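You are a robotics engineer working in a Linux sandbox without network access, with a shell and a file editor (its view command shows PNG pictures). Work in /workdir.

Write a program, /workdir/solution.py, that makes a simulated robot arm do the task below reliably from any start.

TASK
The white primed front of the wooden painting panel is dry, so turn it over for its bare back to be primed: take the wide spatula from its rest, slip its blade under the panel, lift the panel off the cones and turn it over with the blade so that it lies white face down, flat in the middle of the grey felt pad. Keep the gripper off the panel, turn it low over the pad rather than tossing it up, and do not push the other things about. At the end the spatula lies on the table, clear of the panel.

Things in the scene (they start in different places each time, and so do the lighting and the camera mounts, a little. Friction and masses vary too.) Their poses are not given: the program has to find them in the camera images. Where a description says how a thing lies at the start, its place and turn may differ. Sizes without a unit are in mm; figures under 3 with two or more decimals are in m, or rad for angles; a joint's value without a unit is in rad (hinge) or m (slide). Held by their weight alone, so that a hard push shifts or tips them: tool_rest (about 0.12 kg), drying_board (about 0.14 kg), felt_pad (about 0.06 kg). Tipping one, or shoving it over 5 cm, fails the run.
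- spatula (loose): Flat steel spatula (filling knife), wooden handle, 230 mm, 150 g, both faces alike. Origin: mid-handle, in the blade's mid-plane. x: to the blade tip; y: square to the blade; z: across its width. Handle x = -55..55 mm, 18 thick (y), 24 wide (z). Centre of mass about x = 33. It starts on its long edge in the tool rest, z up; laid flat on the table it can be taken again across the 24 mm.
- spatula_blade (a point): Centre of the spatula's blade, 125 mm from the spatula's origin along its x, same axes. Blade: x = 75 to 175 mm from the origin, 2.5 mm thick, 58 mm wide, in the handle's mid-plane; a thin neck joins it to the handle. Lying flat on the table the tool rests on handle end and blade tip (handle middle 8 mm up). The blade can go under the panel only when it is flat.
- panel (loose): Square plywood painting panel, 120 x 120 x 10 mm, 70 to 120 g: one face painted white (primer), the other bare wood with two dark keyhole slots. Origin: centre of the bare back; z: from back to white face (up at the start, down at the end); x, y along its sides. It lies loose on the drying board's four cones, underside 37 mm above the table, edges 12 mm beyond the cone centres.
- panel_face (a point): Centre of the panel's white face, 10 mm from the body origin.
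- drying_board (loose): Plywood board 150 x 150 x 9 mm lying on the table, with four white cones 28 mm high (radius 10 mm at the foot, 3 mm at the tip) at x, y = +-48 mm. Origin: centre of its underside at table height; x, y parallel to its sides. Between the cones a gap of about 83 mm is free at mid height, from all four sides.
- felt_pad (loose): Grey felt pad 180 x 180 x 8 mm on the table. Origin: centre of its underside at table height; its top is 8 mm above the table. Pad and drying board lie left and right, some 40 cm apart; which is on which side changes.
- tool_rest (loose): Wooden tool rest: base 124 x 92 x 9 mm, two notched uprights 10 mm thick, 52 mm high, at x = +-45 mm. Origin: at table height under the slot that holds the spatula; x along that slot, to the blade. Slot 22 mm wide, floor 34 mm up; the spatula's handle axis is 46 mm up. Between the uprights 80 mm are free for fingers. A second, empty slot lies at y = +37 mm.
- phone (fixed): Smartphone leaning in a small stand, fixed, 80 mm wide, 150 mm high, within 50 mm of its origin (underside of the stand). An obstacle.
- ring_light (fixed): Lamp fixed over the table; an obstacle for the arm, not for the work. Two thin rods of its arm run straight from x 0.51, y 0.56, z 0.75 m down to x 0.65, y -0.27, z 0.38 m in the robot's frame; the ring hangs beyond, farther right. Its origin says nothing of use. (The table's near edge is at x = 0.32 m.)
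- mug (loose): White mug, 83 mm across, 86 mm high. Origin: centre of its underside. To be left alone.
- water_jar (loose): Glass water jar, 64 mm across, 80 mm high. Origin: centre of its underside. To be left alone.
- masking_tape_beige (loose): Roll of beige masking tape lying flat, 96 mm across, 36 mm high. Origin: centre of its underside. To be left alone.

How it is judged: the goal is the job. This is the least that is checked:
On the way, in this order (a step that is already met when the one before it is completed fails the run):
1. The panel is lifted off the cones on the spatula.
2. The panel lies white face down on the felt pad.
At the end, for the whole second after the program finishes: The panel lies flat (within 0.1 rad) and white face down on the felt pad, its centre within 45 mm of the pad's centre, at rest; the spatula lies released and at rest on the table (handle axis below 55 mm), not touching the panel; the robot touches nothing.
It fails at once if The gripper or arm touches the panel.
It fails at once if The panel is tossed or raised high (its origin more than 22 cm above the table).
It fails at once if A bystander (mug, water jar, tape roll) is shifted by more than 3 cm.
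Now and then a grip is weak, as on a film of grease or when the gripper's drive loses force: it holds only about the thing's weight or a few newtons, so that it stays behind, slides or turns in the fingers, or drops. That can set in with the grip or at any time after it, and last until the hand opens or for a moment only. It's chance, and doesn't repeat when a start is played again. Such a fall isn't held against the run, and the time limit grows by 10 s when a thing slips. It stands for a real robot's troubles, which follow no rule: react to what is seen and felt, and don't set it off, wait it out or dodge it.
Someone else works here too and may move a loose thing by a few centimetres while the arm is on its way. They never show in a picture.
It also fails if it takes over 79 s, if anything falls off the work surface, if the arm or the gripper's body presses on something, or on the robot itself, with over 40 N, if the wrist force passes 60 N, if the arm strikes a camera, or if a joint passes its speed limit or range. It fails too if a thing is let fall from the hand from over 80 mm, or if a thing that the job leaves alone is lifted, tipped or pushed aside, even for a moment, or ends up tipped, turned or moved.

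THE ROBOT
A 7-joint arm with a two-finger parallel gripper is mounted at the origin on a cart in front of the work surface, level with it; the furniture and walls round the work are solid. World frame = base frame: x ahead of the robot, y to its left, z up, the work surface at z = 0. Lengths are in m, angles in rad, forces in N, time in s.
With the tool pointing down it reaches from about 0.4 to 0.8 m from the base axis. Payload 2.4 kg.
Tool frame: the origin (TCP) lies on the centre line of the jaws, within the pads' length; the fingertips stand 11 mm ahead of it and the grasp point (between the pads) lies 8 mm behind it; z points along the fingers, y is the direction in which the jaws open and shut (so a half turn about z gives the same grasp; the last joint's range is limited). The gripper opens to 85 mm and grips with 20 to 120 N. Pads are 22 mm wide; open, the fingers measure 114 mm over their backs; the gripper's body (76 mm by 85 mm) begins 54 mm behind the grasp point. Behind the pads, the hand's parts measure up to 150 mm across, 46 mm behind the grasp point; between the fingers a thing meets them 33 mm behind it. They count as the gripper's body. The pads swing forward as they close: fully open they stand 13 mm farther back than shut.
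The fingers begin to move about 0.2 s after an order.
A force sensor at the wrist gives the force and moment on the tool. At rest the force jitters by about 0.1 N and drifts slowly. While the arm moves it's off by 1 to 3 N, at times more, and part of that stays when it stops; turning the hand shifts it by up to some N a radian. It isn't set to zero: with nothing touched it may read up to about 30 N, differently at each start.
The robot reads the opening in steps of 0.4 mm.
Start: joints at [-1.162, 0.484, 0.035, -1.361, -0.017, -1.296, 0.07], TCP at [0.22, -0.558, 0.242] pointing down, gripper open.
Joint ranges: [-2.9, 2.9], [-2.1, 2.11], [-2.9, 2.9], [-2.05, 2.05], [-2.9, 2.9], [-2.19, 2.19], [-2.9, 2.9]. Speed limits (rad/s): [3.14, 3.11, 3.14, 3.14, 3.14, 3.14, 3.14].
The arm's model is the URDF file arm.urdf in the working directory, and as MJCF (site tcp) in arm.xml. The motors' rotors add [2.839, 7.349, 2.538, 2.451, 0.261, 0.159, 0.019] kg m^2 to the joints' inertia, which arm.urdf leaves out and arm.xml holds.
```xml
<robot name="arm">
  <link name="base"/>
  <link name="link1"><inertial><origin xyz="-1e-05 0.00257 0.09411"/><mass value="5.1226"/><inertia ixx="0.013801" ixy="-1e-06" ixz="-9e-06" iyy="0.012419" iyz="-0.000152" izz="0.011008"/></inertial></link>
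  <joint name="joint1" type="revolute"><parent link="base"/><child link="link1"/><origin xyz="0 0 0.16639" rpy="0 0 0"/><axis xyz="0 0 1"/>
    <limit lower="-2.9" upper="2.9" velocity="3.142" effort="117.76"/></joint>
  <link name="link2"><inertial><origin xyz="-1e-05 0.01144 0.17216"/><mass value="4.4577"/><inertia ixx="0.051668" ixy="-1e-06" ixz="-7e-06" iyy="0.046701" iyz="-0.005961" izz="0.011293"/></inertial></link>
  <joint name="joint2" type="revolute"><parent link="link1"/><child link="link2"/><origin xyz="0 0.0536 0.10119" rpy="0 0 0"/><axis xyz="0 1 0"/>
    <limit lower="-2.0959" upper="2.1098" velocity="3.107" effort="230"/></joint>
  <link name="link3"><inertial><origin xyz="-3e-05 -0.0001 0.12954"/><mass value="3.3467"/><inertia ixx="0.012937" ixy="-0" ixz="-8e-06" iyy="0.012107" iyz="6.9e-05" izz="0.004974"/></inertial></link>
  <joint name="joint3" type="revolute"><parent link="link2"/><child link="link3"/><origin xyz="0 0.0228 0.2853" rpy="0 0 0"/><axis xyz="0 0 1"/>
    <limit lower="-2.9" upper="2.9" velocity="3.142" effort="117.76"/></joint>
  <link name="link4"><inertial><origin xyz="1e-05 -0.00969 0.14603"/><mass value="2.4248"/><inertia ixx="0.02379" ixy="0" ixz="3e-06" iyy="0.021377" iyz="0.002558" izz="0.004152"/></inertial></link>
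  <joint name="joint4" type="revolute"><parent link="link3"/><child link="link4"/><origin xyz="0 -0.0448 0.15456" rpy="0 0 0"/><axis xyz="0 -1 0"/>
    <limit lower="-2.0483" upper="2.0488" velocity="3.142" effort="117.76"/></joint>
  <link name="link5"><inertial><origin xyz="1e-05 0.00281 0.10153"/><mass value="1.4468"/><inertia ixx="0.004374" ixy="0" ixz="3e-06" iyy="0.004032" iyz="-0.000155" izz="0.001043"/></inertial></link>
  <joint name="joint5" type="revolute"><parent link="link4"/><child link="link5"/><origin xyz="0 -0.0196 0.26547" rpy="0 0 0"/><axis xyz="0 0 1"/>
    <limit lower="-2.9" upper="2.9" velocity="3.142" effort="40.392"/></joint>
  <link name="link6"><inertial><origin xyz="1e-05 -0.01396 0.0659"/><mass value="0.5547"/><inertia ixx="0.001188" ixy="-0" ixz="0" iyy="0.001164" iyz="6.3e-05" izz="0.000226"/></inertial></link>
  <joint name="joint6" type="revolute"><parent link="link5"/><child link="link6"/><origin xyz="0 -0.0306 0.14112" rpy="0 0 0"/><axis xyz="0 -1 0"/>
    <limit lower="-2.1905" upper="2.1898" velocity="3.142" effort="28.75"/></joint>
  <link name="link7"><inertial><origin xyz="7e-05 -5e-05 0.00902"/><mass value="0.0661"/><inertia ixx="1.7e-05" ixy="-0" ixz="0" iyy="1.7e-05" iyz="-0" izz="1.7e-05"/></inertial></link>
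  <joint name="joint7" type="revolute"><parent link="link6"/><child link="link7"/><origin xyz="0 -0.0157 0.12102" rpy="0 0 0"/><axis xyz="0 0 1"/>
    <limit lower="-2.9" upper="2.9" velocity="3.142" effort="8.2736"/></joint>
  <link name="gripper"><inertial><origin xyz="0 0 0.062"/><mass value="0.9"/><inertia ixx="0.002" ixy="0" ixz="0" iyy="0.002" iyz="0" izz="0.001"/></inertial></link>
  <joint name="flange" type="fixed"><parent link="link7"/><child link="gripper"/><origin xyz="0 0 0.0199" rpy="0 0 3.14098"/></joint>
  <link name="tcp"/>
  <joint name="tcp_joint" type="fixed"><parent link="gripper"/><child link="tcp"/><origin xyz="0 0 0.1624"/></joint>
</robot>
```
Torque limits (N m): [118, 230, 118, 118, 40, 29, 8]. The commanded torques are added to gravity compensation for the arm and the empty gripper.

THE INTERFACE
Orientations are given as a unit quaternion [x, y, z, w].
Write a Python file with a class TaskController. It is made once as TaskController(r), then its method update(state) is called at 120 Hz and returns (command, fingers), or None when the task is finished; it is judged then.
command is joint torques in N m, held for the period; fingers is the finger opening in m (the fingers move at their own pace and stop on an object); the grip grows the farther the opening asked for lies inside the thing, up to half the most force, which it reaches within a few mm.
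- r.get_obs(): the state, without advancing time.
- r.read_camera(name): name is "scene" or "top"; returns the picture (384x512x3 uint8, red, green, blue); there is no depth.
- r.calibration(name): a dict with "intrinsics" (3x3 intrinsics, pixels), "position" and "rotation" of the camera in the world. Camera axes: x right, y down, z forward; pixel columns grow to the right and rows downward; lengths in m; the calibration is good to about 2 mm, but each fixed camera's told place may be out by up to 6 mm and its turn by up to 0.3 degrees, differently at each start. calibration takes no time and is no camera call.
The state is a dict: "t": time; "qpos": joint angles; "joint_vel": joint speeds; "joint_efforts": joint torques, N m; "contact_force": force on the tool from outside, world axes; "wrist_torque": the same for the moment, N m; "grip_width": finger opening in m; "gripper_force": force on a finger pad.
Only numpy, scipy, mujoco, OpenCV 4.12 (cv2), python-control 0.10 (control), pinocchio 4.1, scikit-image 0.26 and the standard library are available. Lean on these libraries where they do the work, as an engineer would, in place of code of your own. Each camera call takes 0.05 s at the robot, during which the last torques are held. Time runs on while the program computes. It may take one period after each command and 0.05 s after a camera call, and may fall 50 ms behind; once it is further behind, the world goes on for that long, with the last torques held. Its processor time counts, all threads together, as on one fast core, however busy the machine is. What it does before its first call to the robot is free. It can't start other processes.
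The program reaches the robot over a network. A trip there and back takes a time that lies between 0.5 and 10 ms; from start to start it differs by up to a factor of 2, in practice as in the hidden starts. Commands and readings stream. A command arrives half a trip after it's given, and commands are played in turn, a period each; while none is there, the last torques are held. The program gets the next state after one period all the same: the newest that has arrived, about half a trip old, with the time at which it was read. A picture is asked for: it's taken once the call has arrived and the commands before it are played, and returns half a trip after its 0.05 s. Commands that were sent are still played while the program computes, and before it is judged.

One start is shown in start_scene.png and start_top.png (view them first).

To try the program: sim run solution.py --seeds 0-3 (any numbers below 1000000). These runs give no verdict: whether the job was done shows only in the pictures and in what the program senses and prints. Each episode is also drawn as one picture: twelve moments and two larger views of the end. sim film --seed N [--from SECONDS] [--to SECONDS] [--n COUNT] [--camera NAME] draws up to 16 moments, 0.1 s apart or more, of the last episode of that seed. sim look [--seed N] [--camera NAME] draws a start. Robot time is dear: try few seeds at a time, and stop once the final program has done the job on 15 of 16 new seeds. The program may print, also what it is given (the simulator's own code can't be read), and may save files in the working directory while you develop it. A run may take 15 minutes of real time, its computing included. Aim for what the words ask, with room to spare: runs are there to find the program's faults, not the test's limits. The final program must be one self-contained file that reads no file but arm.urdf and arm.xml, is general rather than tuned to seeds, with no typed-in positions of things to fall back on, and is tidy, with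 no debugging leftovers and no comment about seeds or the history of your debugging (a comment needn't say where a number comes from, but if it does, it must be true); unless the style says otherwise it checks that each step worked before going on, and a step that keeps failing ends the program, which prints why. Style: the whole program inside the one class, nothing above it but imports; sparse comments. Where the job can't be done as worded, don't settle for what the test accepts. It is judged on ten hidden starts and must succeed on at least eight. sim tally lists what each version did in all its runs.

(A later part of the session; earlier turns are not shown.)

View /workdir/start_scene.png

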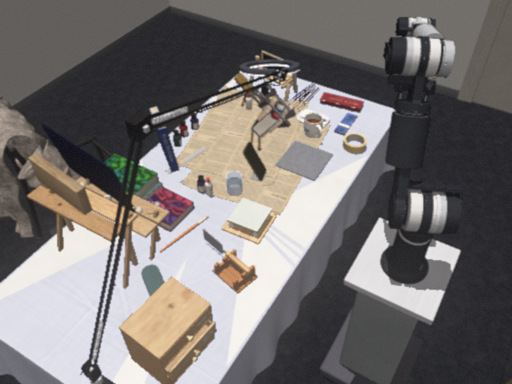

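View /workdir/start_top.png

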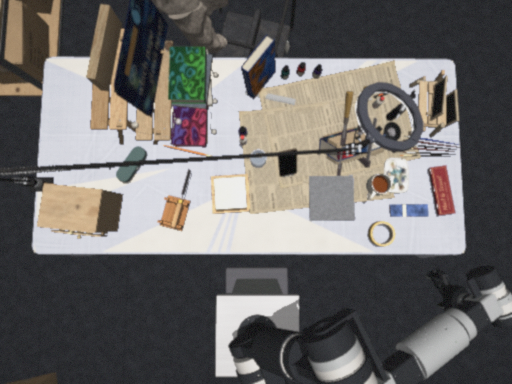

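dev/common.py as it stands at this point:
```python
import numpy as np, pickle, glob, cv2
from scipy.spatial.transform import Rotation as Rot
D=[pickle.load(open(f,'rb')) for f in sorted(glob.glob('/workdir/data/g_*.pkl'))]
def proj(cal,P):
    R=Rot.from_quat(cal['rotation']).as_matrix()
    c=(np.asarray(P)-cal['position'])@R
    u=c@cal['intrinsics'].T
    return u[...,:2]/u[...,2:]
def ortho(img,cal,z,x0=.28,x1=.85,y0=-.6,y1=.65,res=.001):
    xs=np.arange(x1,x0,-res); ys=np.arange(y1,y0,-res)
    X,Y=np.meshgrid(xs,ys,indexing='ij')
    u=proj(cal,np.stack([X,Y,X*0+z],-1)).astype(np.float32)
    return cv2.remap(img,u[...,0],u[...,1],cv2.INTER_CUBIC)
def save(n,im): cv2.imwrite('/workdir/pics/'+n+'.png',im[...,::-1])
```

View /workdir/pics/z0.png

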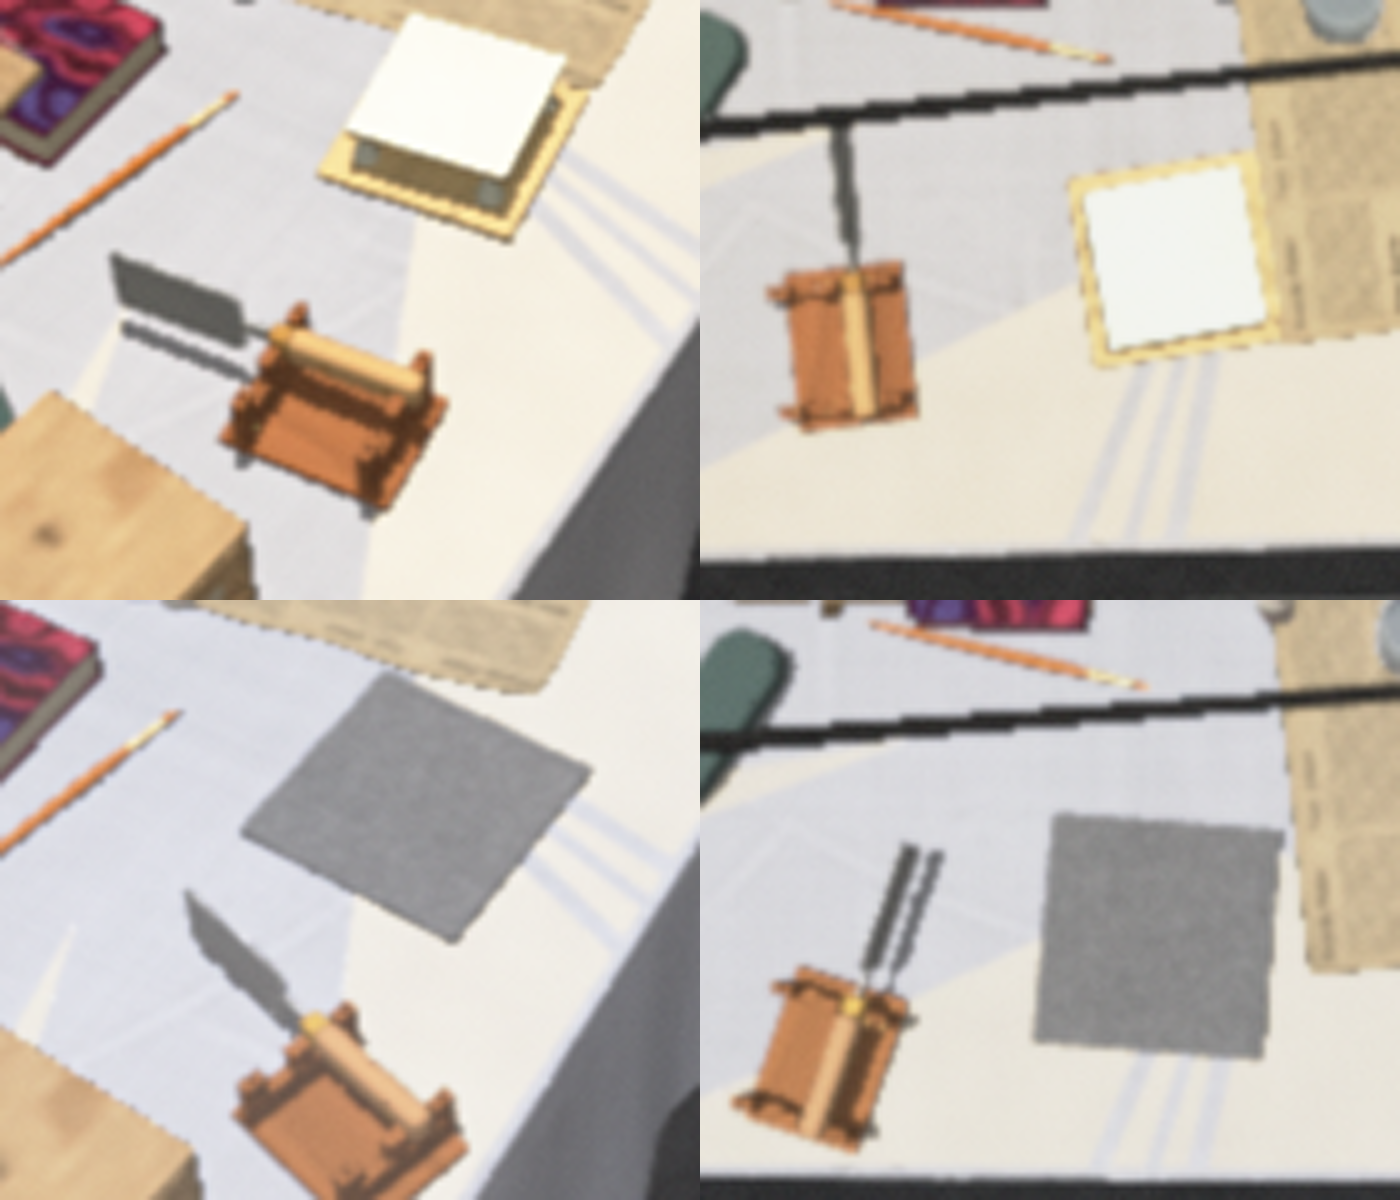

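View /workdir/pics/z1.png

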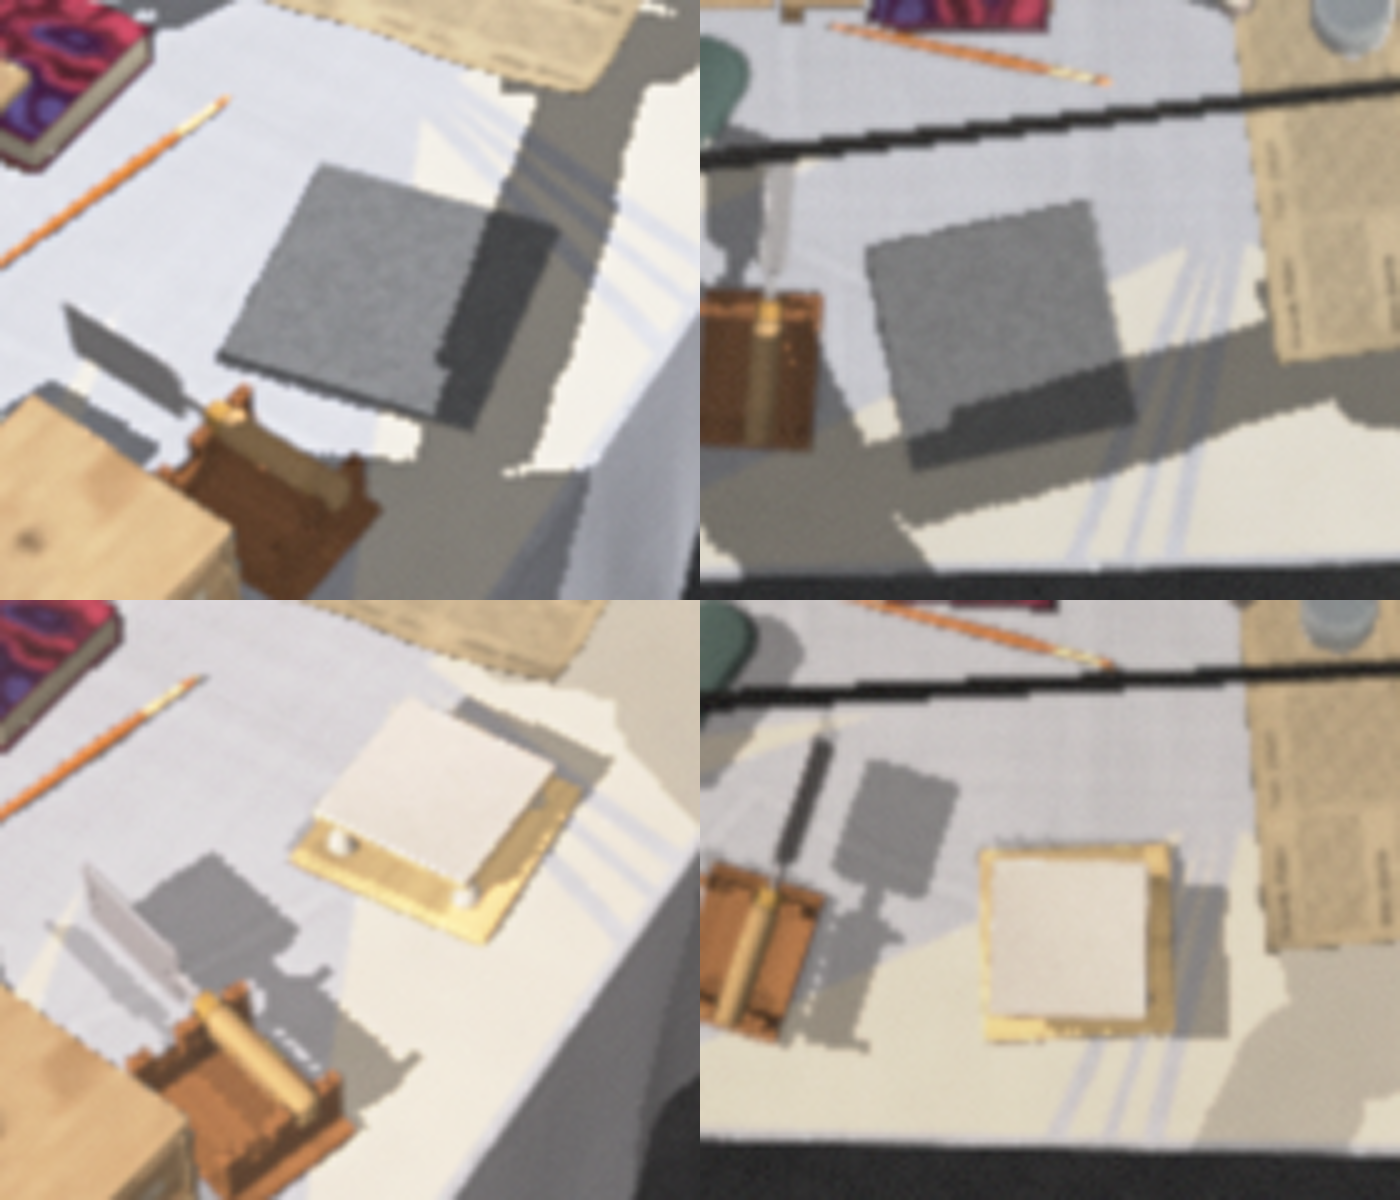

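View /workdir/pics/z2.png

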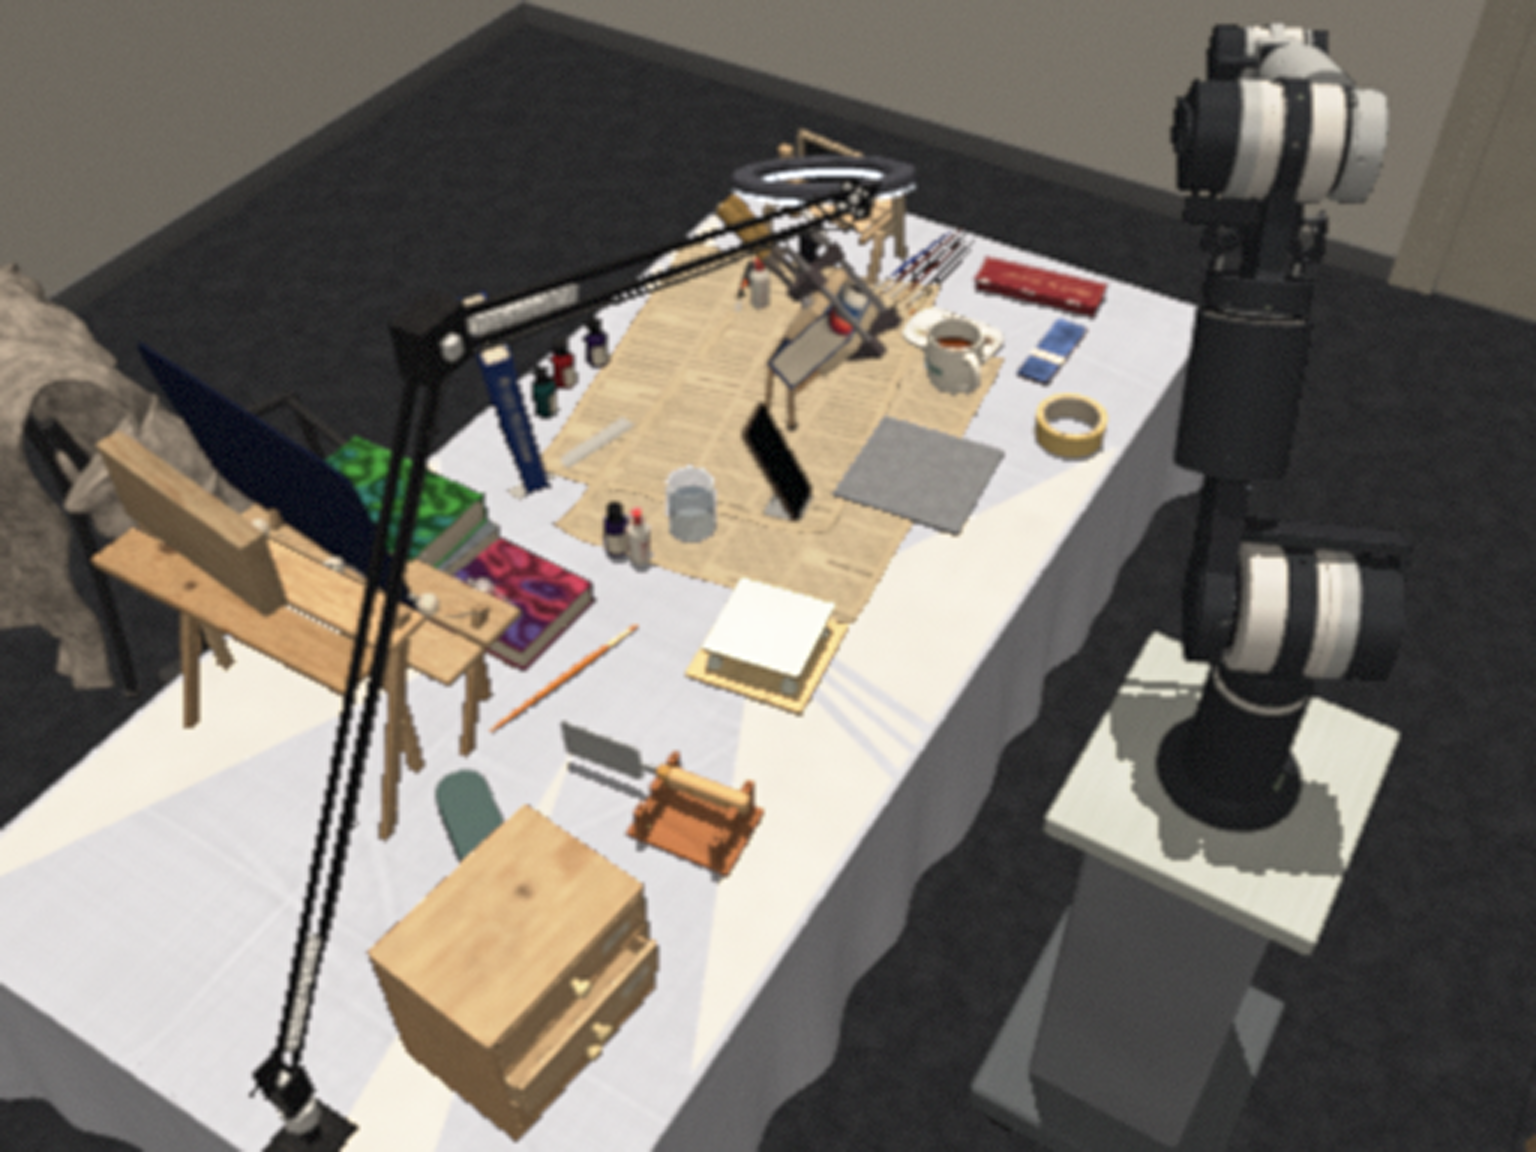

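```bash
cd /workdir/dev; cat > geo.py <<'E'
from common import *
import mujoco
d=D[0]
def ray(cal,u):
    R=Rot.from_quat(cal['rotation']).as_matrix()
    v=R@np.linalg.solve(cal['intrinsics'],[*u,1]); return cal['position'],v/np.linalg.norm(v)
m=mujoco.MjModel.from_xml_path('../arm.xml');dd=mujoco.MjData(m);dd.qpos[:]=d['obs']['qpos'];mujoco.mj_kinematics(m,dd)
print(dd.xpos,dd.site_xpos,dd.site_xmat)
out=[]
for n in('top','scene'):
    im=cv2.resize(np.mean(d[n],0).astype(np.uint8),None,fx=3,fy=3,interpolation=cv2.INTER_CUBIC);cal=d[n+'_cal']
    P=np.vstack([dd.xpos,dd.site_xpos]);u=(proj(cal,P)*3+1).astype(int)
    cv2.polylines(im,[u],False,(255,0,0),1)
    for p in u: cv2.circle(im,tuple(map(int,p)),4,(0,255,0),1)
    cv2.polylines(im,[(proj(cal,np.array([[.51,.56,.75],[.65,-.27,.38]]))*3+1).astype(int)],False,(255,0,0),1)
    for x in np.arange(.32,.93,.1): cv2.polylines(im,[(proj(cal,np.array([[x,-.8,0],[x,.8,0]]))*3+1).astype(int)],False,(0,0,255),1)
    for y in np.arange(-.8,.81,.2): cv2.polylines(im,[(proj(cal,np.array([[.32,y,0],[.92,y,0]]))*3+1).astype(int)],False,(0,0,255),1)
    save('g_'+n,im)
E
python geo.py
```

View /workdir/pics/g_top.png

View /workdir/pics/g_scene.png

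```text
[[ 0.          0.          0.        ]
 [ 0.          0.          0.16639   ]
 [ 0.04918971  0.02129159  0.26758   ]
 [ 0.12300146 -0.0918375   0.51990828]
 [ 0.11112169 -0.17710192  0.65586667]
 [ 0.20320475 -0.41603162  0.58312195]
 [ 0.23395364 -0.55176401  0.54461952]
 [ 0.21969019 -0.55828803  0.42359753]
 [ 0.21967562 -0.55825087  0.40369757]] [[ 0.21955677 -0.55794759  0.24129789]] [[ 3.66218805e-01 -9.30528480e-01 -7.31863312e-04 -9.30526606e-01
  -3.66219536e-01  1.86743523e-03 -2.00572431e-03 -2.87161480e-06
  -9.99997989e-01]]
```

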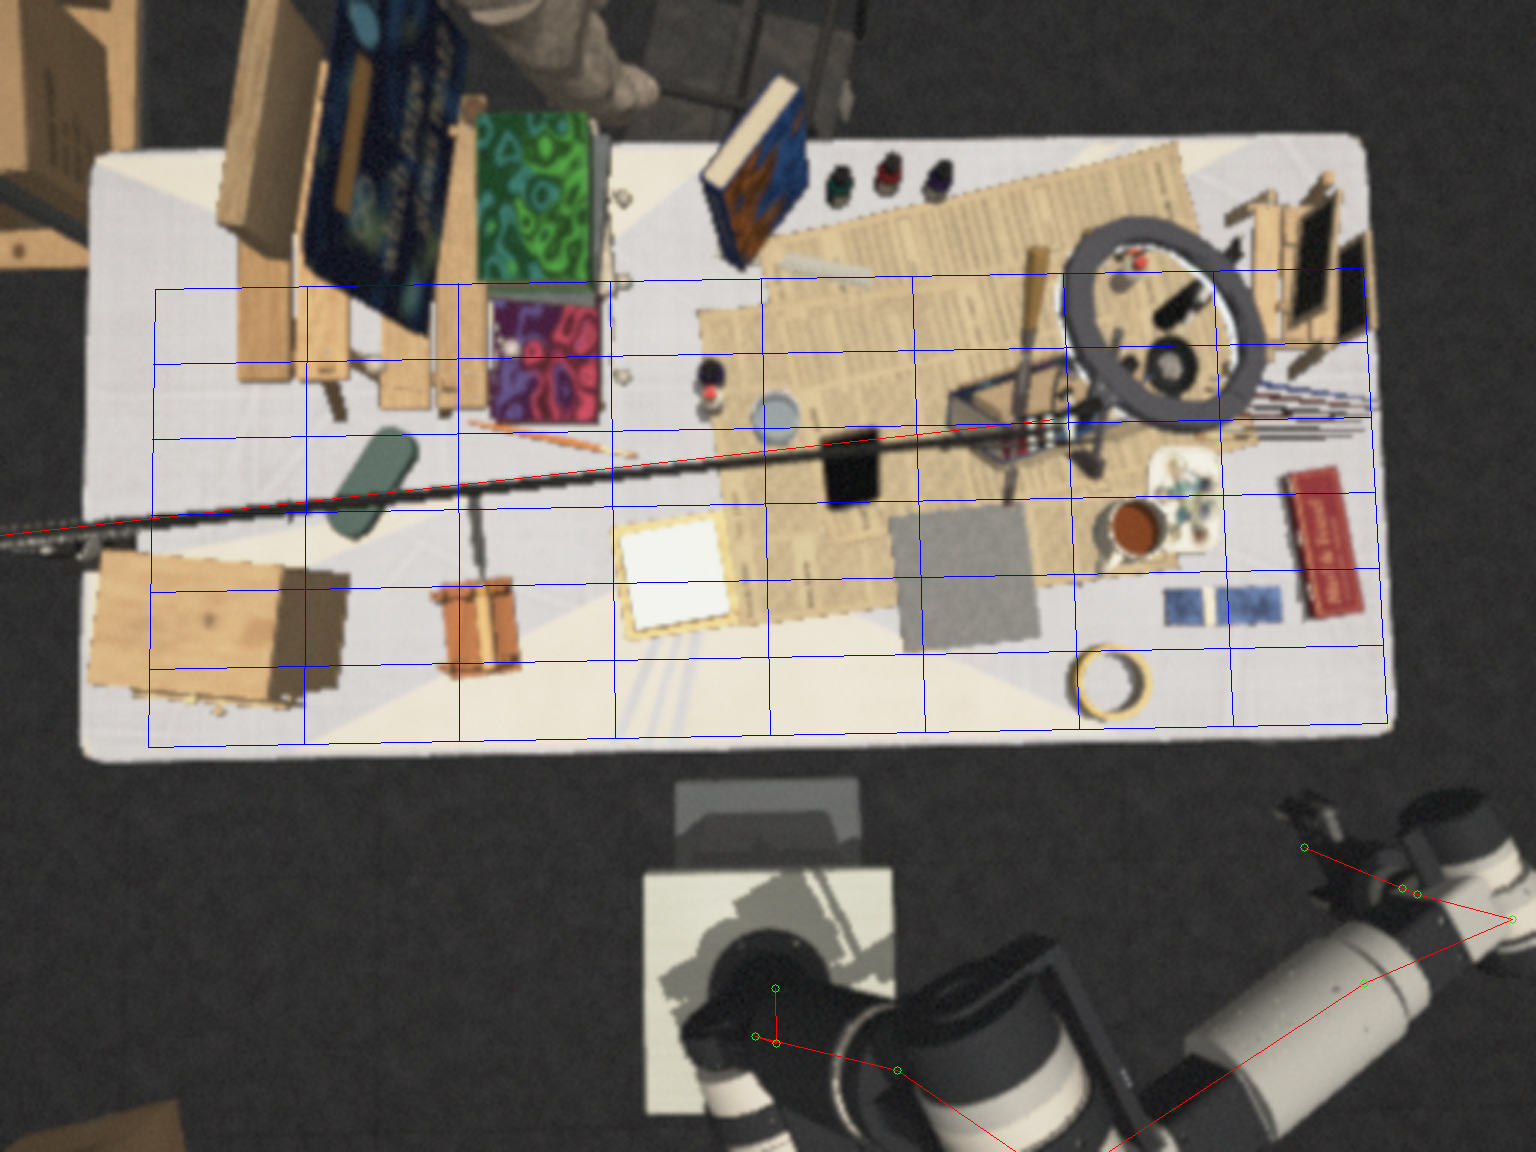

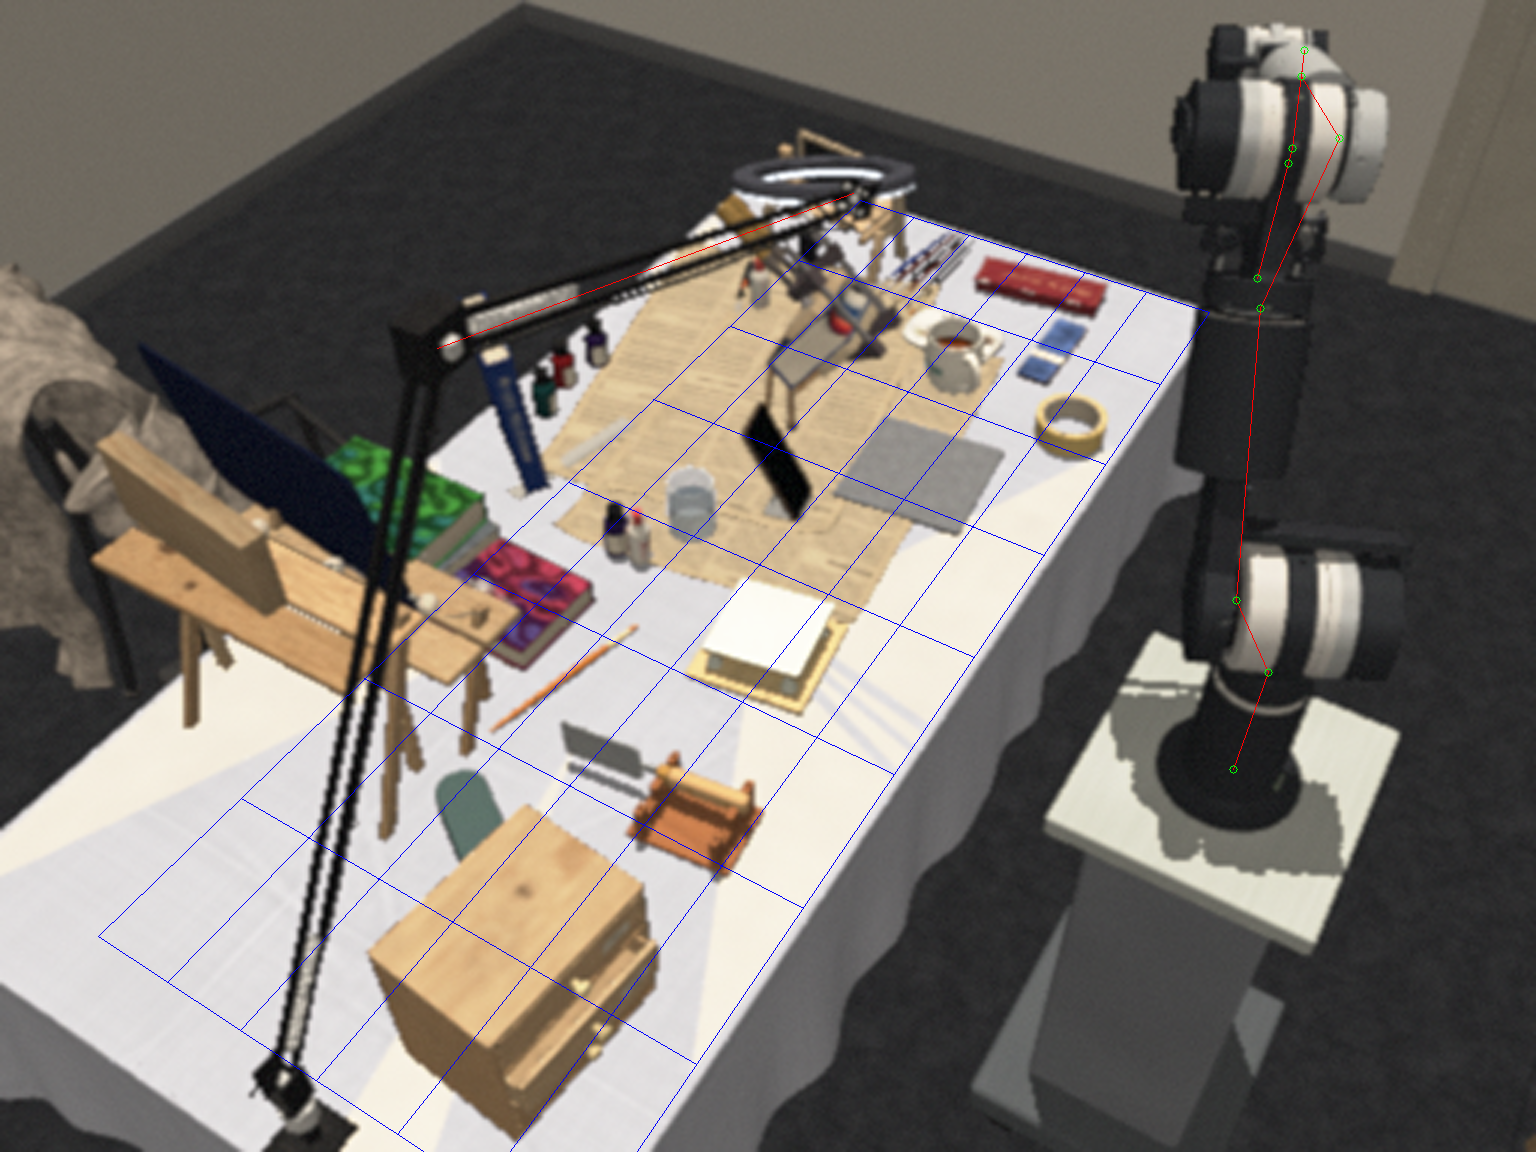

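```bash
cd /workdir/dev; cat > tri.py <<'E'
from common import *
d=D[0]
def ray(cal,u):
    R=Rot.from_quat(cal['rotation']).as_matrix()
    v=R@np.linalg.solve(cal['intrinsics'],[(u[0]-1)/3,(u[1]-1)/3,1]); return cal['position'],v/np.linalg.norm(v)
def tri(a,b):
    p,u=ray(d['top_cal'],a);q,v=ray(d['scene_cal'],b)
    t=np.linalg.lstsq(np.c_[u,-v],q-p,rcond=None)[0]
    return (p+t[0]*u).round(3),(q+t[1]*v).round(3)
for n,a,b in [('ring',(1165,325),(825,175)),('phone tl',(822,432),(743,435)),('phone tr',(878,427),(765,403)),('phone bl',(826,508),(797,520)),('phone br',(880,500),(812,488)),('box',(283,567),(527,805)),('box',(270,700),(642,882)),('box',(103,552),(372,955)),('rack leg',(1008,503),(793,428)),('rack',(950,395),(768,358)),('rack',(1075,358),(805,240)),('brush',(1038,248),(725,205)),('mug',(1137,527),(955,335)),('jar',(776,417),(690,483)),('bottle',(710,393),(637,515))]: print(n,*tri(a,b))
E
python tri.py
cat > reach.py <<'E'
import numpy as np, pinocchio as pin
from scipy.optimize import minimize
m=pin.buildModelFromUrdf('../arm.urdf');d=m.createData();f=m.getFrameId('tcp')
def fk(q): pin.framesForwardKinematics(m,d,q); return d.oMf[f]
rng=np.random.default_rng(0)
for z in(.03,.1):
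  res=[]
  for k in range(20):
    q0=np.array([0,.5,0,-1.9,0,-.7,0])+rng.normal(size=7)*[0,.1,.5,0,1.5,.5,0]
    r=minimize(lambda q:fk(q).translation[0],q0,method='SLSQP',bounds=list(zip(m.lowerPositionLimit+.04,m.upperPositionLimit-.04)),constraints=dict(type='eq',fun=lambda q:np.r_[fk(q).translation[1:]-[0,z],fk(q).rotation[:2,2]]))
    if r.success and fk(r.x).rotation[2,2]<0 and r.fun>0: res.append((round(r.fun,3),r.x.round(2).tolist()))
  for a in sorted(res)[::3]: print(z,a)
E
python reach.py
```

```text
ring [ 0.762 -0.411  0.296] [ 0.768 -0.408  0.297]
phone tl [ 0.688 -0.068  0.136] [ 0.685 -0.069  0.135]
phone tr [ 0.693 -0.133  0.138] [ 0.693 -0.133  0.138]
phone bl [ 0.611 -0.077  0.019] [ 0.612 -0.077  0.019]
phone br [ 0.621 -0.148  0.013] [ 0.629 -0.144  0.013]
box [0.538 0.538 0.189] [0.541 0.539 0.191]
box [0.391 0.55  0.191] [0.399 0.554 0.193]
box [0.558 0.735 0.193] [0.558 0.735 0.193]
rack leg [ 0.615 -0.316  0.004] [ 0.721 -0.249 -0.   ]
rack [ 0.73  -0.22   0.135] [ 0.739 -0.215  0.136]
rack [ 0.742 -0.334  0.247] [ 0.751 -0.329  0.248]
brush [ 0.845 -0.285  0.294] [ 0.845 -0.285  0.294]
mug [ 0.574 -0.454  0.083] [ 0.579 -0.451  0.083]
jar [ 0.719 -0.014  0.079] [ 0.728 -0.01   0.081]
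bottle [0.751 0.067 0.076] [0.755 0.069 0.077]
0.03 (np.float64(0.353), [0.9, 1.47, -1.5, -2.01, 1.51, -1.47, 0.0])
0.03 (np.float64(0.353), [0.9, 1.47, -1.5, -2.01, 1.51, -1.47, -0.0])
0.03 (np.float64(0.353), [0.9, 1.47, -1.5, -2.01, 1.51, -1.47, 0.0])
0.03 (np.float64(0.353), [0.9, 1.47, -1.5, -2.01, 1.51, -1.47, -0.0])
0.03 (np.float64(0.353), [0.9, 1.47, -1.5, -2.01, 1.51, -1.47, -0.0])
0.03 (np.float64(0.49), [-2.1, -0.88, 2.12, -2.01, 1.01, -0.88, 0.0])
0.1 (np.float64(0.337), [0.93, 1.33, -1.6, -2.01, 1.34, -1.49, -0.0])
0.1 (np.float64(0.337), [0.93, 1.33, -1.6, -2.01, 1.34, -1.49, -0.0])
0.1 (np.float64(0.337), [0.93, 1.33, -1.6, -2.01, 1.34, -1.49, -0.0])
0.1 (np.float64(0.337), [0.93, 1.33, -1.6, -2.01, 1.34, -1.49, 0.0])
0.1 (np.float64(0.465), [-0.65, 0.36, 0.66, -2.01, 2.86, 0.87, -0.0])
```

```bash
cd /workdir/dev; cat > kin.py <<'E'
import numpy as np, pinocchio as pin, time
from scipy.spatial.transform import Rotation as Rot
m=pin.buildModelFromUrdf('../arm.urdf')
OFF=np.array([m.jointPlacements[i].translation for i in range(1,8)])
AX=np.array([[0,0,1],[0,1,0],[0,0,1],[0,-1,0],[0,0,1],[0,-1,0],[0,0,1.]])
K=np.array([pin.skew(a) for a in AX]);K2=K@K
TCP=m.frames[m.getFrameId('tcp')].placement.homogeneous
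HI=m.upperPositionLimit
def fk(q):
    T=np.zeros((len(q),8,4,4));T[:,:7,:3,:3]=np.eye(3)+np.sin(q)[...,None,None]*K+(1-np.cos(q))[...,None,None]*K2
    T[:,:7,:3,3]=OFF;T[:,:7,3,3]=1;T[:,7]=TCP
    for i in range(1,8):T[:,i]=T[:,i-1]@T[:,i]
    return T
FREE=[0,1,3,4,5,6]
def ik(G,q,n=12):
    q=q.copy()
    for _ in range(n):
        T=fk(q);a=(T[:,:7,:3,:3]@AX[...,None])[...,0]
        J=np.concatenate([np.cross(a,T[:,7:,:3,3]-T[:,:7,:3,3]),.3*a],-1)[:,FREE]
        e=np.c_[G[:,:3,3]-T[:,7,:3,3],.3*Rot.from_matrix(G[:,:3,:3]@T[:,7,:3,:3].transpose(0,2,1)).as_rotvec()]
        dq=np.linalg.solve(J@J.transpose(0,2,1)+1e-4*np.eye(6),J@e[...,None])[...,0]
        q[:,FREE]+=dq/np.maximum(1,abs(dq).max(1,keepdims=True)/.5)
    return q,np.linalg.norm(e,axis=1)
def pose(p,yaw=0,pitch=0,roll=0):
    yaw,pitch,roll=np.broadcast_arrays(yaw,pitch,roll)
    T=np.zeros(yaw.shape+(4,4));T[...,3,3]=1;T[...,:3,3]=p
    T[...,:3,:3]=Rot.from_euler('ZYX',np.stack([yaw,pitch,roll],-1).reshape(-1,3)).as_matrix().reshape(yaw.shape+(3,3));return T
SP=[(1,0,.023,.15,.07),(1,0,.023,.27,.07),(3,0,.01,0,.075),(3,0,.11,0,.075),(3,0,-.02,.1,.06),(3,0,-.02,.18,.06),(3,0,-.02,.26,.06),(4,0,0,.07,.055),(5,0,0,0,.052),(5,0,.04,0,.052),(5,0,.075,0,.052),(5,0,-.016,.06,.05),(5,0,-.016,.12,.048),(7,0,0,-.13,.045),(7,0,0,-.09,.048),(7,0,.04,-.055,.028),(7,0,-.04,-.055,.028),(7,0,.02,-.015,.02),(7,0,-.02,-.015,.02)]
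SP=np.array(SP);L=SP[:,0].astype(int)
def box(c,h,yaw=0,r=0,pitch=0): return pose(c,yaw,pitch),h,r
a,b=np.array([.51,.56,.75]),np.array([.65,-.27,.38]);v=b-a
FIX=[box((a+b)/2,[np.linalg.norm(v)/2+.08,0,0],np.arctan2(v[1],v[0]),.035,np.arcsin(-v[2]/np.linalg.norm(v))),
 box([.8,-.45,.17],[.16,.24,.17]),box([.9,0,0],[.2,1,.1]),box([.5,.8,0],[.14,.27,.195]),box([.95,.6,0],[.23,.26,.45]),
 box([.655,-.105,0],[.045,.042,.14]),box([.69,0,0],[.04,.04,.08]),box([.565,-.455,0],[.055,.055,.088])]
def clear(q,obs,extra=None):
    T=fk(q);P=(T[:,L,:3,:3]@SP[:,1:4,None])[...,0]+T[:,L,:3,3];r=SP[:,4]
    c=(P[:,:15,2]-r[:15]).min(1)
    if extra is not None:
        P=np.concatenate([P,extra[:,:3]@T[:,7,:3,:3].transpose(0,2,1)+T[:,7:,:3,3]],1);r=np.r_[r,extra[:,3]]
    for B,h,rr in obs:
        d=abs((P-B[:3,3])@B[:3,:3])-h
        c=np.minimum(c,(np.linalg.norm(np.maximum(d,0),axis=-1)+np.minimum(d.max(-1),0)-r-rr).min(1))
    return c
def margin(G,q3,obs,extra):
    n=len(G);q=np.tile([0,.6,0,-1.7,0,-.9,0],(n,1));w=G[:,0,:3,3]-.3*G[:,0,:3,2]
    q[:,2]=q3;q[:,0]=np.arctan2(w[:,1],w[:,0])-.6*q3;q[:,4]=-q3;q[:,1]+=.4*abs(q3)
    y=fk(q)[:,7,:3,:3].transpose(0,2,1)@G[:,0,:3,:3];q[:,6]=np.arctan2(y[:,1,0]-y[:,0,1],y[:,0,0]+y[:,1,1])
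    M=np.full(n,9.);Q=[]
    for k in range(G.shape[1]):
        q,e=ik(G[:,k],q,15 if k==0 else 6);Q.append(q)
        M=np.minimum.reduce([M,np.where(e<1e-3,9,-1),(HI-abs(q))[:,:6].min(1)*.2,(-q[:,5]-.15)*.2,(-q[:,3]-.3)*.2,clear(q,obs,extra)])
    return M,np.stack(Q,1)
def grasp(beta): return pose([.028,0,0],0,-beta)@pose([0,0,.003],0,np.pi)
def ex(g,pts): 
    pts=np.array(pts);gi=np.linalg.inv(g);return np.c_[pts[:,:3]@gi[:3,:3].T+gi[:3,3],pts[:,3]]
SPAT=[(-.045,0,0,.014),(-.015,0,0,.014)]+[(x,y,0,.012) for x in(.085,.125,.165) for y in(-.02,.02)]
if __name__=='__main__':
  rng=np.random.default_rng(0);Q3=np.array([-1.3,-.9,-.45,0,.45,.9,1.3])
  np.set_printoptions(precision=0,suppress=True,linewidth=200)
  lay=[]
  for i in range(80):
    l=[rng.uniform(.42,.58),rng.uniform(.1,.26),rng.uniform(-.35,.35)];r=[rng.uniform(.42,.54),rng.uniform(-.32,-.17),rng.uniform(-.35,.35)]
    lay.append((l,r) if i%2 else (r,l))
  for beta in np.radians([0,15,30,45]):
    g=grasp(beta);R=[]
    for bd,pd in lay:
        obs=FIX+[box([.46,.43,0],[.065,.05,.06]),box([.42,-.47,0],[.045,.045,.036])]
        S,SK,q3=[a.ravel() for a in np.meshgrid(np.arange(4)*np.pi/2,[-.15,0,.15],Q3,indexing='ij')]
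        G=np.stack([pose([*bd[:2],z],bd[2]+S+SK)@pose([-u,0,0])@g for u,z in((.25,.08),(.25,.026),(.19,.026),(.125,.026),(.125,.09))],1)
        M,_=margin(G,q3,obs,ex(g,SPAT));Mi=M.reshape(4,3,-1).max(2)
        out=[Mi[:,1].max(),Mi.max()]
        for tm in(75,100):
          H,q3=[a.ravel() for a in np.meshgrid(np.radians(np.arange(0,360,15)),Q3,indexing='ij')]
          G=np.stack([pose([*pd[:2],.008],H)@pose([-.065,0,z],0,t)@pose([-.175-s,0,0])@g for t,s,z in[(0,.01,.08),(.2,.01,.004)]+[(t,.01+.03*t,0) for t in np.linspace(.5,np.radians(tm),4)]],1)
          M,_=margin(G,q3,obs+[box([*bd[:2],0],[.06,.06,.037],bd[2])],ex(g,SPAT));Mf=M.reshape(24,-1).max(1)
          out+=[Mf.max(),H[M.argmax()]*57.3/1000]
        R.append(out+[Mi.max(1).argmax()*.09])
    R=np.array(R)*1000
    print('beta',beta*57.3)
    for nm,k in(('bdR',0),('bdL',1)):
        print(nm,'ins0',np.sort(R[k::2,0])[:10],'ins',np.sort(R[k::2,1])[:10],'f75',np.sort(R[k::2,2])[:8],'f100',np.sort(R[k::2,4])[:8]);print('  side',R[k::2,6][:20],'head',R[k::2,5][:20])
E
time OMP_NUM_THREADS=1 python kin.py
```

```text
Traceback (most recent call last):
  File "/workdir/dev/kin.py", line 70, in <module>
    M,_=margin(G,q3,obs,ex(g,SPAT));Mi=M.reshape(4,3,-1).max(2)
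        ~~~~~~^^^^^^^^^^^^^^^^^^^^^
  File "/workdir/dev/kin.py", line 51, in margin
    M=np.minimum.reduce([M,np.where(e<1e-3,9,-1),(HI-abs(q))[:,:6].min(1)*.2,(-q[:,5]-.15)*.2,(-q[:,3]-.3)*.2,clear(q,obs,extra)])
                                                                                                              ~~~~~^^^^^^^^^^^^^
  File "/workdir/dev/kin.py", line 36, in clear
    T=fk(q);P=(T[:,L,:3,:3]@SP[:,1:4,None])[...,0]+T[:,L,:3,3];r=SP[:,4]
              ~~~~~~~~~~~~~~~~~~~~~~~~~~~~~~~~~~~~^~~~~~~~~~~~
ValueError: operands could not be broadcast together with shapes (84,19,3) (19,84,3) 

real	0m0.486s
user	0m0.426s
sys	0m0.042s
```

```bash
cd /workdir/dev; sed -i 's/T=fk(q);P=(T\[:,L,:3,:3\]@SP\[:,1:4,None\])\[...,0\]+T\[:,L,:3,3\]/T=fk(q);U=T[:,L];P=(U[...,:3,:3]@SP[:,1:4,None])[...,0]+U[...,:3,3]/' kin.py; time OMP_NUM_THREADS=1 python kin.py
```

```text
beta 0.0
bdR ins0 [-2.  4.  5. 10. 13. 13. 15. 17. 20. 23.] ins [ 1. 20. 22. 27. 27. 29. 31. 32. 33. 33.] f75 [19. 27. 29. 30. 33. 35. 35. 35.] f100 [-3. -0. -0.  1.  1.  2.  5.  6.]
  side [270. 270.   0. 270. 270.   0.   0.   0.   0. 270. 270. 270.   0. 270.   0. 270.   0. 270. 270.   0.] head [255. 255. 240. 240. 120.  60. 120. 315. 120. 120. 105. 255. 120.  75.  75. 255. 255. 105. 255. 255.]
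bdL ins0 [-16.   2.   5.  11.  12.  16.  17.  20.  21.  22.] ins [ 2.  8. 20. 25. 25. 28. 30. 32. 33. 36.] f75 [2. 3. 7. 7. 7. 8. 8. 9.] f100 [0. 2. 2. 3. 4. 4. 5. 5.]
  side [90. 90. 90. 90. 90. 90.  0. 90. 90.  0. 90.  0. 90. 90.  0. 90.  0. 90. 90. 90.] head [255.  60. 270. 270. 270.  60. 255. 255. 270.  60. 255. 255. 270. 255. 270. 270.  60. 270. 270. 270.]
beta 15.00110492089126
bdR ins0 [-16.  -9.  -9.   3.   3.   5.  10.  11.  13.  15.] ins [-1.  4. 17. 18. 25. 32. 34. 37. 37. 41.] f75 [17. 28. 30. 32. 33. 35. 36. 36.] f100 [-5. -3. -0.  0.  2.  2.  5.  6.]
  side [270. 270. 270. 270. 270. 270.   0.   0. 270. 270. 270. 270.   0. 270.   0. 270.   0. 270. 270. 270.] head [255. 255.  75. 315. 315.  75. 120. 315. 315. 300.  75. 255. 120.  75. 255. 255.  75. 240. 255.  75.]
bdL ins0 [-35. -34. -23. -19.  -6.  -6.  -5.  -3.  -3.  -1.] ins [-18. -16.  -6.   2.   7.  14.  18.  19.  23.  25.] f75 [-2. -2.  0.  1.  2.  2.  2.  2.] f100 [3. 4. 4. 6. 7. 7. 7. 9.]
  side [ 90.  90.  90.  90.  90.  90. 270.  90.  90.  90.  90. 270.  90.  90.  90.  90.  90.  90.  90.  90.] head [ 45.  45.  45. 270. 270.  45.  45.  45.  45.  45.  45.  45. 270. 255.  45. 270. 255. 270.  45.  45.]
beta 30.00220984178252
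bdR ins0 [-38. -20. -12.  -1.   0.   9.  10.  10.  10.  16.] ins [-11.  -4.  16.  16.  22.  31.  33.  33.  37.  39.] f75 [ 9. 22. 25. 26. 31. 34. 34. 34.] f100 [ 6.  7.  7.  7. 11. 13. 16. 17.]
  side [270. 270. 270. 270. 270. 270.   0. 270. 270. 270. 270. 270. 270. 270. 270. 270. 270. 270. 270. 270.] head [ 60. 255.  75.  90. 315.  75.  90.  90. 120. 315.  75.  75.  90.  75.  75. 255.  75.  75. 255.  75.]
bdL ins0 [-48. -40. -35. -34. -32. -28. -27. -27. -22. -12.] ins [-25. -23. -23. -12. -10.   3.   4.  10.  13.  14.] f75 [-2.  1.  1.  1.  2.  2.  3.  3.] f100 [-2. -1.  0.  1.  1.  1.  2.  2.]
  side [ 90.  90.  90.  90.  90.  90. 270.  90.  90.  90.  90. 270.  90.  90.  90.  90.  90.  90.  90.  90.] head [270.  45.  75. 270. 270.  45. 255. 270. 270.  45. 255. 255. 270. 255. 270. 270. 255. 270. 270. 270.]
beta 45.00331476267378
bdR ins0 [-41. -24. -12.  -4.  -3.   6.  10.  11.  14.  14.] ins [-12.  -5.  17.  18.  19.  30.  33.  33.  34.  35.] f75 [ 4.  6. 13. 18. 20. 21. 21. 22.] f100 [ 0.  4.  5.  7.  8. 13. 15. 15.]
  side [270. 270. 270. 270. 270. 270.   0. 270. 270. 270. 270. 270. 270. 270. 270. 270. 270. 270. 270. 270.] head [60. 60. 75. 75. 90. 75. 75. 75. 90. 90. 75. 75. 75. 75. 75. 75. 75. 75. 75. 75.]
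bdL ins0 [-58. -48. -48. -45. -45. -41. -35. -34. -33. -31.] ins [-45. -38. -37. -26. -21.  -8.  -3.   0.   1.   6.] f75 [-0.  3.  3.  5.  5.  5.  5.  6.] f100 [-1.  0.  1.  3.  4.  4.  5.  5.]
  side [90. 90. 90. 90. 90. 90. 90. 90. 90. 90. 90. 90. 90. 90. 90. 90. 90. 90. 90. 90.] head [270.  60. 270. 270. 270. 255. 255. 270. 270.  60. 270. 270. 270. 270. 270. 270. 255. 270. 270. 270.]

real	0m52.621s
user	0m52.530s
sys	0m0.064s
```

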